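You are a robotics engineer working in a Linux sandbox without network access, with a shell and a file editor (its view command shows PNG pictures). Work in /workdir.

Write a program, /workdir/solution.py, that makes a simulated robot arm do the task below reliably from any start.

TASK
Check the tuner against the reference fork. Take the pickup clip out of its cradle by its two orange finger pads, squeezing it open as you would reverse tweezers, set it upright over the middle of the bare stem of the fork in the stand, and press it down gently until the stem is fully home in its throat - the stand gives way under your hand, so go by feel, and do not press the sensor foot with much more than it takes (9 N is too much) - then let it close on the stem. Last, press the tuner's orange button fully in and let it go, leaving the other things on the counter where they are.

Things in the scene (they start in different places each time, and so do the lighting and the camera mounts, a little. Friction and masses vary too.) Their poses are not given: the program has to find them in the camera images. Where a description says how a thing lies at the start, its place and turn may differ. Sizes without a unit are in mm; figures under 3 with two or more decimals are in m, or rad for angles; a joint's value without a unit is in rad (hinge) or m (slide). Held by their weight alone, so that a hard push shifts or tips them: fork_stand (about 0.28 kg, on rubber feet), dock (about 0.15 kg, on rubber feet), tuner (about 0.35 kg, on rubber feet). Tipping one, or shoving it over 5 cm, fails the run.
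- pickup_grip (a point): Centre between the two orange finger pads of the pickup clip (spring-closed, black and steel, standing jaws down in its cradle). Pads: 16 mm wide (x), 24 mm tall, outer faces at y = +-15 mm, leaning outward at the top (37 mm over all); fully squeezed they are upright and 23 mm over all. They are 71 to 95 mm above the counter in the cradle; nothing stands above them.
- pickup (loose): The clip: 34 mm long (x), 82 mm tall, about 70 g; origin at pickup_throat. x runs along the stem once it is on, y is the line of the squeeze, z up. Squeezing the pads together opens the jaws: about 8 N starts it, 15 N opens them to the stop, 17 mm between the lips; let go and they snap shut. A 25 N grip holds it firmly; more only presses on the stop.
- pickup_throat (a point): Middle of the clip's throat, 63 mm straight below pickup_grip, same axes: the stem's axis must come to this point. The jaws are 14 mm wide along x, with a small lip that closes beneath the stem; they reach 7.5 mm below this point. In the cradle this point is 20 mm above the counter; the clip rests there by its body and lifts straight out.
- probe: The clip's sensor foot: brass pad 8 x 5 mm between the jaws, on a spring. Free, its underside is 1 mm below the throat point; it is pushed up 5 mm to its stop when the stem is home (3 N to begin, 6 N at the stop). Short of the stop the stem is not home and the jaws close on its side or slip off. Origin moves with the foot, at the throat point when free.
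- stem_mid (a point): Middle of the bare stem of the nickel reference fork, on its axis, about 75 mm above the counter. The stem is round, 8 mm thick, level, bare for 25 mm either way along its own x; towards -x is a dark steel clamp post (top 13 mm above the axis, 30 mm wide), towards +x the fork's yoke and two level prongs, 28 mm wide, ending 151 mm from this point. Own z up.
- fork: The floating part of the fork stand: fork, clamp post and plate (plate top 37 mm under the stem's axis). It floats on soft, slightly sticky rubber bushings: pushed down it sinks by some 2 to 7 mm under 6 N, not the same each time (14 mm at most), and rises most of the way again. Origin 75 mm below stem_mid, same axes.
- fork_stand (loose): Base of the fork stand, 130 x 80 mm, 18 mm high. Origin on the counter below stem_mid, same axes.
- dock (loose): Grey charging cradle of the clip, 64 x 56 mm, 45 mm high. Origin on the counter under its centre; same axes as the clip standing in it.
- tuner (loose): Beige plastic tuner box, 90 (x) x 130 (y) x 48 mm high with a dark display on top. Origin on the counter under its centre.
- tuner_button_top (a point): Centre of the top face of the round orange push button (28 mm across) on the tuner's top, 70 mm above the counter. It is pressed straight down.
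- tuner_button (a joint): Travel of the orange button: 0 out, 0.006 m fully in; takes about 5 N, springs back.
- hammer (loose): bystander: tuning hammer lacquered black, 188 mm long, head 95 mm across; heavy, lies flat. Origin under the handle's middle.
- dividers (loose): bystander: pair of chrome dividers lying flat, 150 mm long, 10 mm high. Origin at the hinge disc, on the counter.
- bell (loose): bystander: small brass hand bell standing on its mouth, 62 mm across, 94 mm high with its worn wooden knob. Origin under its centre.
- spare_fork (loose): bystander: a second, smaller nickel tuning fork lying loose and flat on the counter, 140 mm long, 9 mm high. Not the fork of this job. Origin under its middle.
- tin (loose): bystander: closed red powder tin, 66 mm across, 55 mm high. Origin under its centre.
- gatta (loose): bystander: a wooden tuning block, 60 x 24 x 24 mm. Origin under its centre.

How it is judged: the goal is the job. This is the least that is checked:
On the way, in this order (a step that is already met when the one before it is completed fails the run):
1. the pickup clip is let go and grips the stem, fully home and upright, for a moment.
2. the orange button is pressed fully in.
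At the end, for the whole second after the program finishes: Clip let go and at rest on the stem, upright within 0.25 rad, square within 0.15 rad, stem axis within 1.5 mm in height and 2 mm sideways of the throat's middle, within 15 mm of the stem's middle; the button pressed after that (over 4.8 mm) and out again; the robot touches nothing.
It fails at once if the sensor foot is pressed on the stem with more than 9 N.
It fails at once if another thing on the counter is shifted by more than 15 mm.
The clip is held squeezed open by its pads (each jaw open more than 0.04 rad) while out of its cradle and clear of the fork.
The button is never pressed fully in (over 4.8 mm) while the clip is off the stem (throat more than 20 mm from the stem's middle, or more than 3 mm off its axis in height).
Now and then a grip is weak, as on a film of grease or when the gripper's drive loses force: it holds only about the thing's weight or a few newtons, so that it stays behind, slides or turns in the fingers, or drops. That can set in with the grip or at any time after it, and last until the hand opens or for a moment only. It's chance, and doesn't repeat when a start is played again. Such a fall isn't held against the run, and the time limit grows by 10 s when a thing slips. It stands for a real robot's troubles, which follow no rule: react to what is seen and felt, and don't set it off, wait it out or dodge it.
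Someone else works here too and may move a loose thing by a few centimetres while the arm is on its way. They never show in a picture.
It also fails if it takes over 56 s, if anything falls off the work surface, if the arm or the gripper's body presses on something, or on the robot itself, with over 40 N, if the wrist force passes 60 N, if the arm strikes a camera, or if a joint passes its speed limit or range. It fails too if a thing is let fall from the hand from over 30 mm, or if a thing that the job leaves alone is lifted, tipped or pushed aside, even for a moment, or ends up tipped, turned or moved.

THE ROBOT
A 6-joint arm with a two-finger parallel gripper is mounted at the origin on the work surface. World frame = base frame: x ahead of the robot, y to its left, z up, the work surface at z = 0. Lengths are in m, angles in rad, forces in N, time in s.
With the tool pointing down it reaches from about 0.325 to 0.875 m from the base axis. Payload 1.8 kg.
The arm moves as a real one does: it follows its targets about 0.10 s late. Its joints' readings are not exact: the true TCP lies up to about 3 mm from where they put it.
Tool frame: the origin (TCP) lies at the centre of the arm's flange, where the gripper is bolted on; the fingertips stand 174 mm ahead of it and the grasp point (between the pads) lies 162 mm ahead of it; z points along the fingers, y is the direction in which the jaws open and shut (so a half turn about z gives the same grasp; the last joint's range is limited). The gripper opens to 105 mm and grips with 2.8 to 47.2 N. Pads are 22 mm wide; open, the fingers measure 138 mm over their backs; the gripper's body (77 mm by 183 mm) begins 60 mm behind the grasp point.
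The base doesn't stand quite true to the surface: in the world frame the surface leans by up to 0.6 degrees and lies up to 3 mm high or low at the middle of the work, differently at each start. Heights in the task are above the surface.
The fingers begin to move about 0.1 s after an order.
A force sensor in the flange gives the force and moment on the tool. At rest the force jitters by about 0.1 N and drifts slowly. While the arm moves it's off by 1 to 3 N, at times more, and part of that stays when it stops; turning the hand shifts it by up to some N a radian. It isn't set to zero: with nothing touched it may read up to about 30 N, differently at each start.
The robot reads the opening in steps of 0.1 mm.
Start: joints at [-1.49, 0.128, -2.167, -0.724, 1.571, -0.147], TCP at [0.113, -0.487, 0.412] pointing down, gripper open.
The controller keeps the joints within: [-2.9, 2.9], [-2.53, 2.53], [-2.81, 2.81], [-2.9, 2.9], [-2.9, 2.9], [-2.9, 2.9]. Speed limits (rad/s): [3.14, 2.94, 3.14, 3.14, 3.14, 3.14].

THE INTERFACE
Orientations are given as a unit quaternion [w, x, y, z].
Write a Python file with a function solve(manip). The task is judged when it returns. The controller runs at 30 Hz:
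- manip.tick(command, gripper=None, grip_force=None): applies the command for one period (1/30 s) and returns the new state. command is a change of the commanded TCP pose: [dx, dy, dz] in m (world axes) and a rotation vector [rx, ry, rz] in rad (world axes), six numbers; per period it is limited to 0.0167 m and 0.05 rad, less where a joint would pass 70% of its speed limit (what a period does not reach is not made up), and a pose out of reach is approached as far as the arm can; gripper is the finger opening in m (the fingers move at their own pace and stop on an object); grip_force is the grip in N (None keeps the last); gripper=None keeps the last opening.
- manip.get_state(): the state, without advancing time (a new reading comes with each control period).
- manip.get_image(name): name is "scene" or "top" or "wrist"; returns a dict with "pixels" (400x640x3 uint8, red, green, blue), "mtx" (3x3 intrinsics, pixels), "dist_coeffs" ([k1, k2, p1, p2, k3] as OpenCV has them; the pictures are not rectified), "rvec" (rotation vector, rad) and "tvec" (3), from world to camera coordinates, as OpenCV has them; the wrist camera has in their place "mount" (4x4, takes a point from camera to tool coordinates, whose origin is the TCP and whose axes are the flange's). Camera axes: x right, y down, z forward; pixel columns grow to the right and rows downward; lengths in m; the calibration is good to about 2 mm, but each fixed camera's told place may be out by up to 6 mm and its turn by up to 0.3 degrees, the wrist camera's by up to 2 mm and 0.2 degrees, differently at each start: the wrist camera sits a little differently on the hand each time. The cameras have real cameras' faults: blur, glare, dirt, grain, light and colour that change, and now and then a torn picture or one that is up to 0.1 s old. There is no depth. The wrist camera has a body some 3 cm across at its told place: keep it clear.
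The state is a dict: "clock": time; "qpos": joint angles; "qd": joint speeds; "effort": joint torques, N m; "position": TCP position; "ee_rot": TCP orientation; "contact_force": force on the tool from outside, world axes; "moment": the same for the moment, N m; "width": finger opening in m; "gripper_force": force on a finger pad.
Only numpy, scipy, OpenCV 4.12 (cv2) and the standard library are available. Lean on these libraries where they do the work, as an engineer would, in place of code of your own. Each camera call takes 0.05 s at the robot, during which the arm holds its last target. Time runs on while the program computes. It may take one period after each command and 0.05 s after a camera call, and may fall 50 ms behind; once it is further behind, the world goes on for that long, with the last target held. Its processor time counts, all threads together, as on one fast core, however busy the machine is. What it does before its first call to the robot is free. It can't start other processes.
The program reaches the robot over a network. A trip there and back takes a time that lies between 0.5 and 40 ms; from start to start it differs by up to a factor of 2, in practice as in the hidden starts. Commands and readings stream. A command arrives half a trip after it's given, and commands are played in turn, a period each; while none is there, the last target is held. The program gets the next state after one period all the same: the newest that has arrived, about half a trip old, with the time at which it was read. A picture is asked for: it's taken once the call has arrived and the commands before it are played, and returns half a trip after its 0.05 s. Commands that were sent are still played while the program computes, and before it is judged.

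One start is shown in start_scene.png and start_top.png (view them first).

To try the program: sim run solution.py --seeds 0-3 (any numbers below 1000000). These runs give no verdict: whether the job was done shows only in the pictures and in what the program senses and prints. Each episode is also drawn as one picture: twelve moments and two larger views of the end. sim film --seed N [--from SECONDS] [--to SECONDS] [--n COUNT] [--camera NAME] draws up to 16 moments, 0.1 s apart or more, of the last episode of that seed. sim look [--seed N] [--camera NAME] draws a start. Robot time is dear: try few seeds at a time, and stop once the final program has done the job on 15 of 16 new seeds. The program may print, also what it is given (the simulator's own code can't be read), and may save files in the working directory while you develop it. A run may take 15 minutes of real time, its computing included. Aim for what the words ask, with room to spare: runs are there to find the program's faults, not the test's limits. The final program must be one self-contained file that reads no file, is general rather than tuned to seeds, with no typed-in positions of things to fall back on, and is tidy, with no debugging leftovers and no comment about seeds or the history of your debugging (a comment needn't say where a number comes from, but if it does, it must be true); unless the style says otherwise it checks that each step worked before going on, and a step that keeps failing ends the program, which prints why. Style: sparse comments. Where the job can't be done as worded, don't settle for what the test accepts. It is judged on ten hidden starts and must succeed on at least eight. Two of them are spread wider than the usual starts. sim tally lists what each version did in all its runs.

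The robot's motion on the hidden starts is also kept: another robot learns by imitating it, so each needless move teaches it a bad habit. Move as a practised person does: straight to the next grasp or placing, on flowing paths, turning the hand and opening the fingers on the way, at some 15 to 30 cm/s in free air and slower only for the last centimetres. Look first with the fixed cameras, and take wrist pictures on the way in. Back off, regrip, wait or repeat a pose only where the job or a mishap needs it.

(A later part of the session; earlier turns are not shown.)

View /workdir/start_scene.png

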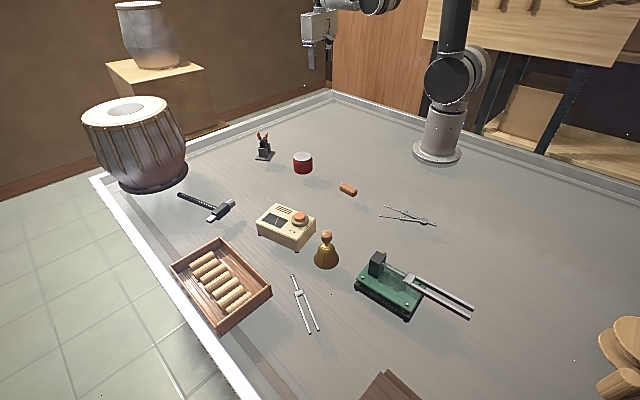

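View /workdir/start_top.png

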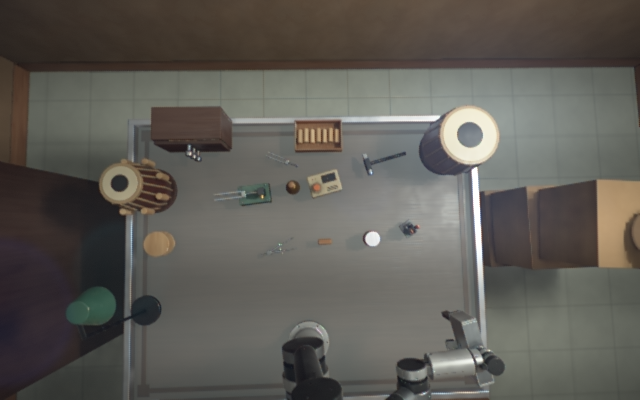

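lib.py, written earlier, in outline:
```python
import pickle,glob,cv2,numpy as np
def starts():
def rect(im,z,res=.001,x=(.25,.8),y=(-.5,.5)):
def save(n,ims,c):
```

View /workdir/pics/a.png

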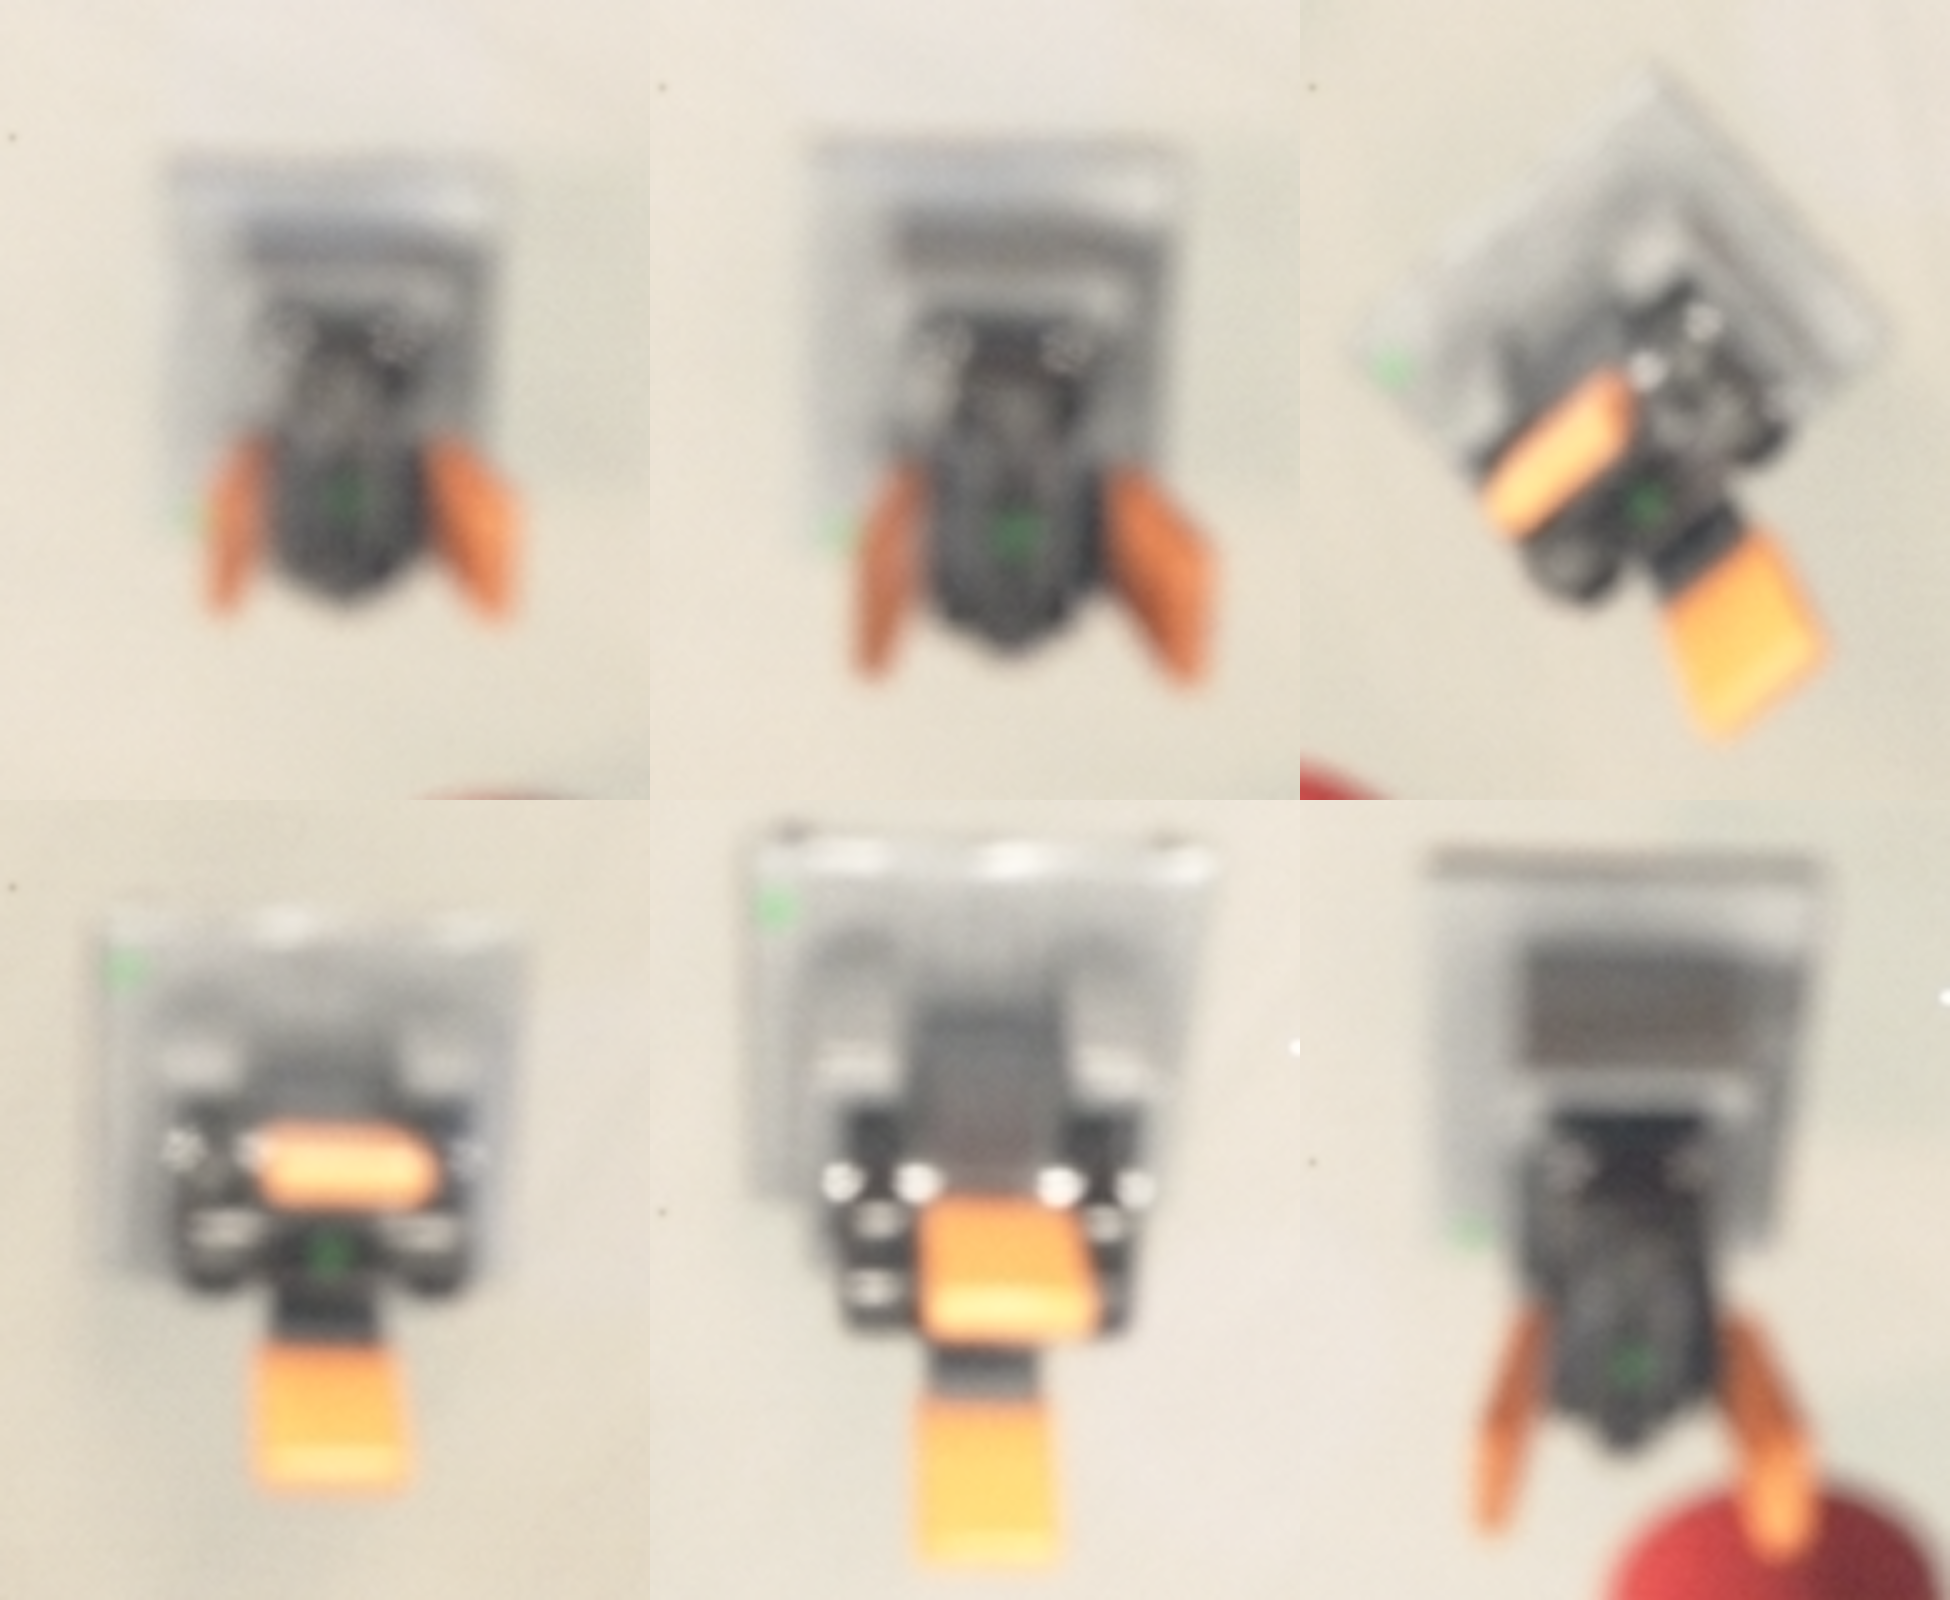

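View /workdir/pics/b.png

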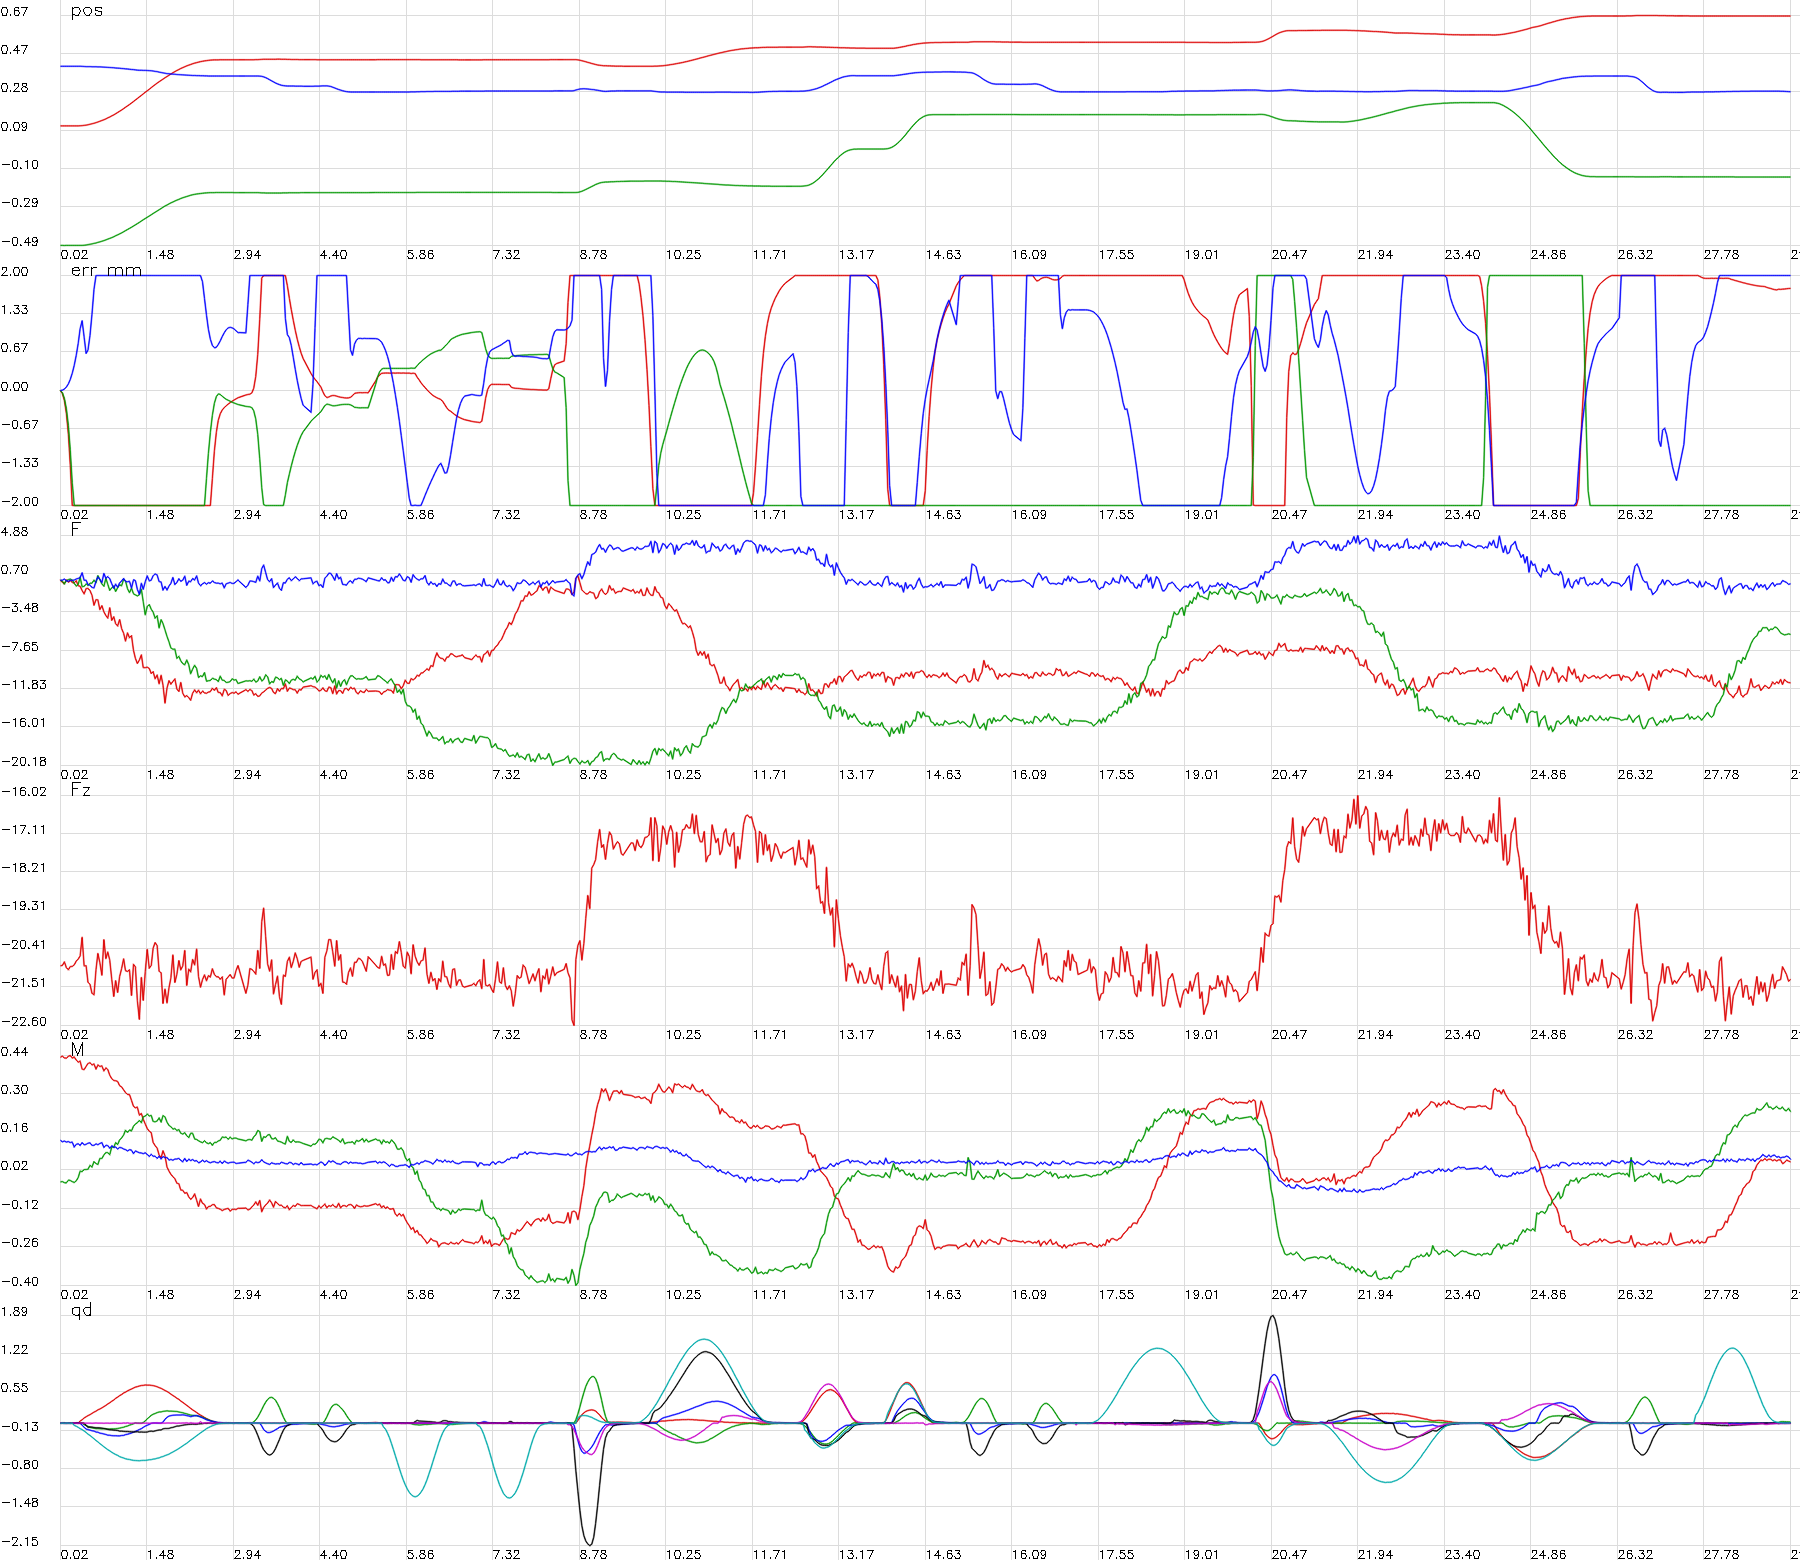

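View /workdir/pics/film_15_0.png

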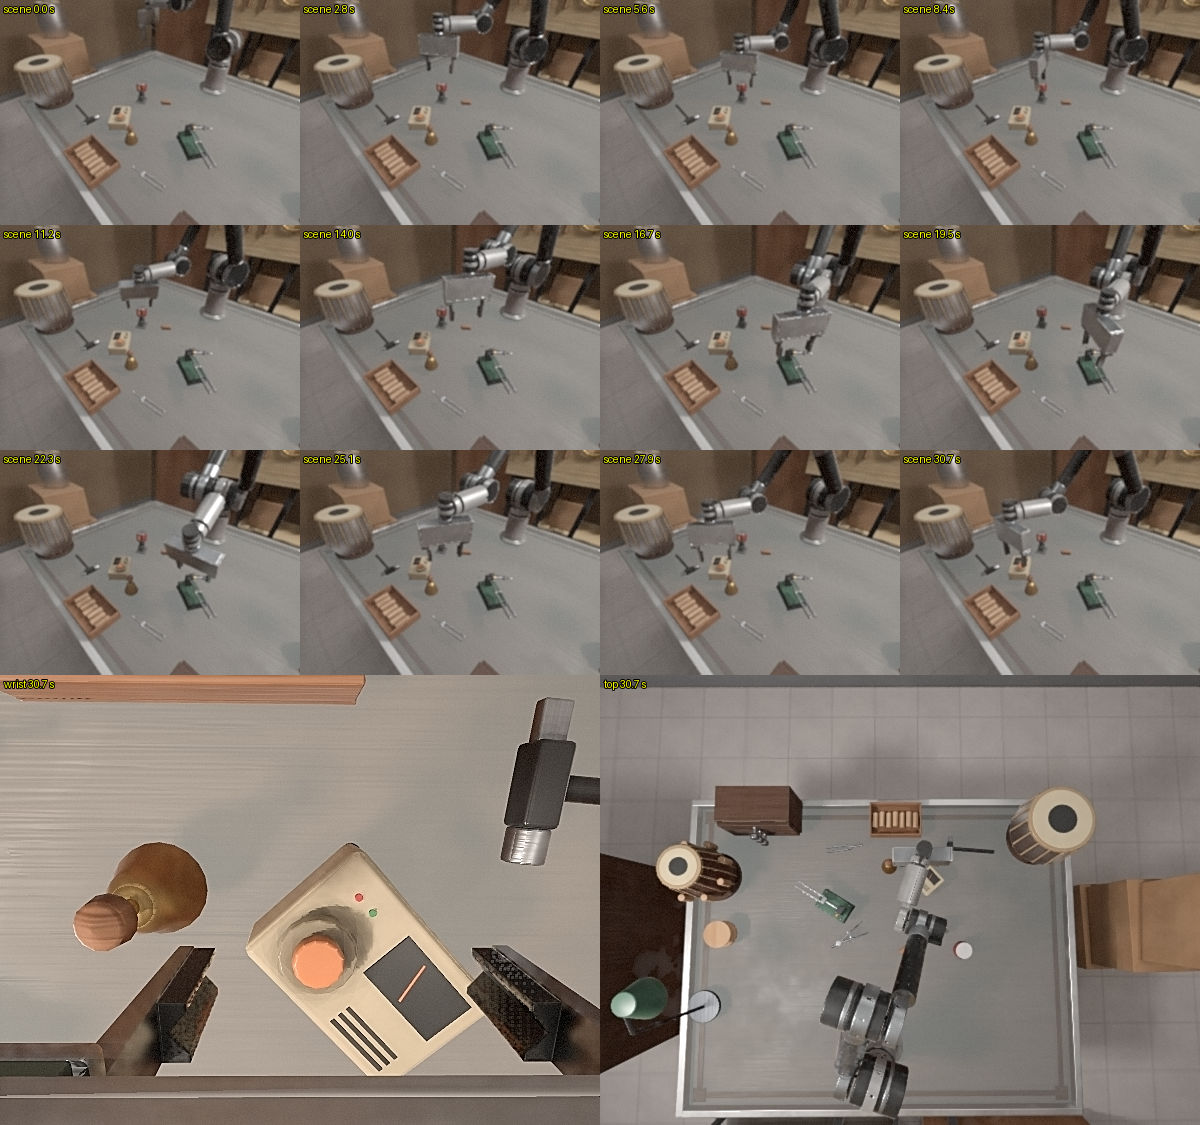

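```bash
cd /workdir; sim film --seed 0 --from 8.2 --to 12.4 --n 4 --camera wrist; sim film --seed 0 --from 17.2 --to 24 --n 4 --camera wrist; sim film --seed 0 --from 9.6 --to 9.6 --n 1 --camera wrist; ls -la pics
```

```text
picture: /workdir/pics/part_0_0.png
picture: /workdir/pics/part_1_0.png
picture: /workdir/pics/part_2_0.png
total 17092
drwxr-xr-x 2 agent agent    4096 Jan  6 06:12 .
drwxr-xr-x 4 agent agent    4096 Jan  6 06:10 ..
-rw-r--r-- 1 agent agent 1764065 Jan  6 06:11 a.png
-rw-r--r-- 1 agent agent  699305 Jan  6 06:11 b.png
-rw-r--r-- 1 agent agent 1837198 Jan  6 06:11 film_15_0.png
-rw-r--r-- 1 agent agent  305603 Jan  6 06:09 look_1.png
-rw-r--r-- 1 agent agent 1452152 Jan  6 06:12 part_0_0.png
-rw-r--r-- 1 agent agent 1523522 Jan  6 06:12 part_1_0.png
-rw-r--r-- 1 agent agent  392258 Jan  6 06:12 part_2_0.png
-rw-r--r-- 1 agent agent 2799201 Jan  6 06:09 scene0.png
-rw-r--r-- 1 agent agent 2564840 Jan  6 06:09 scene1.png
-rw-r--r-- 1 agent agent 1859614 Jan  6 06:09 top0.png
-rw-r--r-- 1 agent agent 2274042 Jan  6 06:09 top1.png
```

View /workdir/pics/part_0_0.png

View /workdir/pics/part_1_0.png

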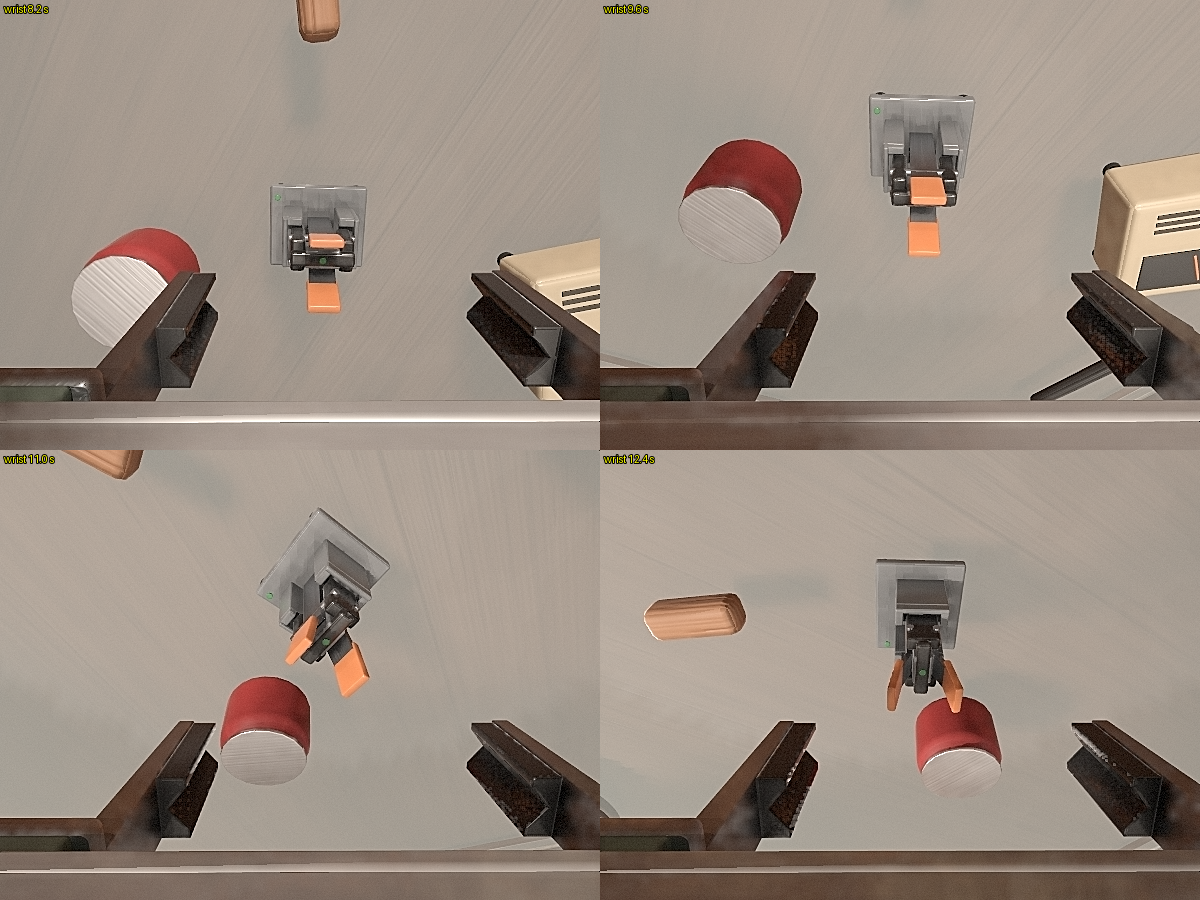

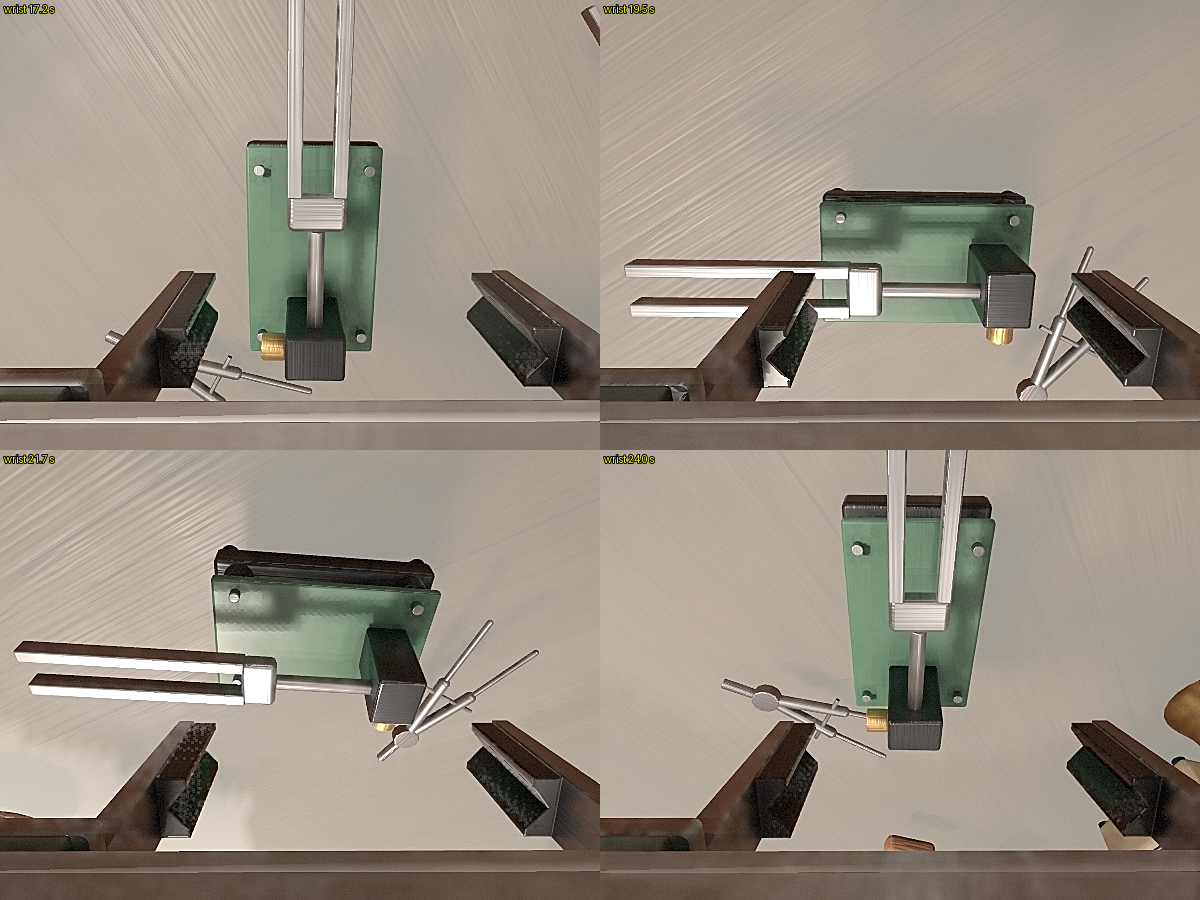

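```bash
cd /workdir; cat >> lib.py <<'E'
from scipy.spatial.transform import Rotation as Ro
def Rof(s): q=s['ee_rot']; return Ro.from_quat([q[1],q[2],q[3],q[0]]).as_matrix()
E
cat > tri.py <<'E'
from lib import *
np.set_printoptions(precision=1,suppress=True)
log,p=pickle.load(open('d/survey.pkl','rb'))
print([round(i['s']['clock'],2) for i in p])
M=p[0]['mount']
def ray(t,u,v):
    s=min((s for c,s in log),key=lambda s:abs(s['clock']-t)); R=Rof(s)
    return s['position']+R@M[:3,3], R@M[:3,:3]@np.array([(u%600-299.5)/405,(v%450-224.5)/405,1])
def tri(*o):
    A=0;b=0
    for x in o:
        c,d=ray(*x); d/=np.linalg.norm(d); P=np.eye(3)-np.outer(d,d); A=A+P; b=b+P@c
    return np.linalg.solve(A,b)*1e3
def pl(z,*x):
    c,d=ray(*x); return (c+d*(z/1e3-c[2])/d[2])*1e3
def loc(P,o,y): return Ro.from_euler('z',-y).apply(P-o)
a,b,c,d=17.2,19.5,21.7,24.0
S={'st+':tri((a,316,231),(b,881,290),(c,277,682),(d,917,631)),
'st-':tri((a,315,326),(b,981,291),(c,372,687),(d,916,707)),
'pl++':tri((a,247,147),(d,842,519)),'pl+-':tri((a,383,148),(b,821,204),(c,212,576),(d,996,519)),
'pl--':tri((a,374,351),(b,1033,205),(c,440,591),(d,968,706)),'pl-+':tri((a,251,350),(d,857,705)),
'post--':tri((a,344,380),(b,1035,274),(c,425,683),(d,940,750)),'post+-':tri((a,344,339),(b,987,274),(c,378,682),(d,942,721)),
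'post-+':tri((a,285,380),(b,1031,328),(c,416,724),(d,889,750)),'post++':tri((a,286,339),(b,985,328),(c,370,722),(d,888,721)),
'yoke--':tri((a,345,230),(b,881,265),(c,277,659),(d,948,630)),'yoke+-':tri((a,346,199),(b,851,265),(c,246,658),(d,950,603)),
'yoke-+':tri((a,288,230),(b,881,316),(c,274,704),(d,890,630)),
'knob':tri((a,261,347),(b,1000,343),(d,867,720)),'tip-':tri((b,625,272),(c,14,655)),'tip+':tri((b,630,311),(c,30,688)),
'bolt+-':tri((a,370,172),(b,840,218),(c,234,597),(d,979,551)),'bolt--':tri((a,361,338),(b,1015,220),(c,418,610),(d,958,699)),
'base+-':tri((b,824,195),(c,215,557),(d,991,503))}
o=(S['st+']+S['st-'])/2; print(o); v=S['pl+-']-S['pl--']; y=np.arctan2(v[1],v[0]); print(y); o[2]=0
for k in S: print(k,loc(S[k],o,y))
a,b,c,d=8.2,9.6,11.0,12.4
S={'led':tri((a,323,261),(c,326,642),(d,921,673)),'led2':tri((a,278,197),(b,877,111),(c,270,596),(d,887,644)),
'b++':tri((a,367,187),(b,974,97),(c,318,509),(d,876,561)),'b-+':tri((a,271,186),(b,869,96),(c,258,595),(d,879,648)),'b+-':tri((c,390,565),(d,966,562)),
'pad-top':tri((a,324,310),(b,925,254),(c,357,686),(d,957,704)),'pad+top':tri((a,327,243),(b,928,201),(c,297,651),(d,892,703)),
'pad-bot':tri((a,323,283),(b,924,222),(c,344,654),(d,945,664)),
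'tow++':tri((a,358,222),(b,958,150),(c,323,565),(d,897,608)),'tow+-':tri((c,364,596),(d,949,609)),'towb++':tri((a,354,207),(b,955,121),(c,326,539),(d,897,581)),
'towin':tri((a,337,222),(b,938,150)),'towin2':tri((a,303,222),(b,903,150)),'pin':tri((a,352,239),(b,955,172),(d,909,631)),
'bodytop':tri((a,354,262),(b,956,198),(d,922,652)),}
o=(S['pad-top']+S['pad+top'])/2; print(o); v=S['b++']-S['b-+']; y=np.arctan2(v[1],v[0]); print(y); o[2]=0
for k in S: print(k,loc(S[k],o,y))
t=30.6
o=pl(70,t,318,961-675); print(o)
T={'a':(354,851),'b':(252,942),'d1':(364,972),'d2':(410,936),'d3':(470,1009),'d4':(425,1044),'g1':(330,1020),'g2':(347,1008),'g3':(397,1058),'g4':(380,1071),'red':(359,897),'c':(476,992)}
P={k:pl(48,t,u,v-675) for k,(u,v) in T.items()}; v=P['d2']-P['d1']; y=np.arctan2(v[1],v[0]); print(y);o[2]=0
for k in P: print(k,loc(P[k],o,y))
E
python3 tri.py; python3 -c "
import cv2,numpy as np
a=cv2.imread('pics/part_0_0.png')
cv2.imwrite('pics/a.png',np.hstack([cv2.resize(a[y:y+200,x:x+140],None,fx=4.5,fy=4.5,interpolation=cv2.INTER_CUBIC) for x,y in ((850,75),(255,500),(855,530))]))"
```

View /workdir/pics/a.png

```text
[3.12, 4.22, 5.31, 6.93, 8.49, 9.62, 12.36, 15.12, 16.21, 17.3, 20.03, 21.17, 23.89, 26.32, 27.41, 29.34]
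[524.1 173.7  79.7]
1.0212178466907311
st+ [24.8  0.1 79.7]
st- [-24.8  -0.1  79.7]
pl++ [62.4 36.5 39.3]
pl+- [ 61.8 -37.5  40.1]
pl-- [-60.3 -37.5  42.1]
pl-+ [-60.5  37.4  40.7]
post-- [-46.9 -13.8  91.3]
post+- [-24.4 -13.3  91.3]
post-+ [-48.6  14.9  90. ]
post++ [-25.2  14.6  90.5]
yoke-- [ 25.  -13.9  79.2]
yoke+- [ 40.  -13.9  79.9]
yoke-+ [25.7 13.2 81.5]
knob [-35.7  27.6  80.1]
tip- [153.6  -8.3  78.4]
tip+ [153.   12.4  79.5]
bolt+- [ 49.5 -30.1  47.6]
bolt-- [-49.1 -28.9  47.3]
base+- [ 63.5 -38.8  18.9]
[ 439.  -222.2   97.2]
0.5176681462864505
led [ 0.1  0.1 75.6]
led2 [-25.6  20.   12.6]
b++ [31.5 26.4  7.7]
b-+ [-30.6  26.4   9.5]
b+- [ 29.9 -29.2   4.5]
pad-top [ -0.  -16.   97.3]
pad+top [ 0.  16.  97.1]
pad-bot [  0.7 -13.1  72.8]
tow++ [20.2 13.4 45. ]
tow+- [ 15.1 -17.   35.2]
towb++ [22.  14.  13.3]
towin [ 9.1 13.2 46.1]
towin2 [-10.   13.2  46. ]
pin [16.4  7.1 59.6]
bodytop [15.5  0.9 76.1]
[ 656.9 -136.2   70. ]
-0.8576141564612979
a [50.5 28.1 48. ]
b [-25.9  25.9  48. ]
d1 [ 10.7 -30.   48. ]
d2 [ 44.1 -30.   48. ]
d3 [ 43.4 -89.5  48. ]
d4 [  9.3 -90.7  48. ]
g1 [-23.8 -40.7  48. ]
g2 [-11.2 -41.3  48. ]
g3 [ -9.4 -87.2  48. ]
g4 [-22.8 -87.5  48. ]
red [36.6  6.5 48. ]
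c [ 52.4 -82.8  48. ]
```

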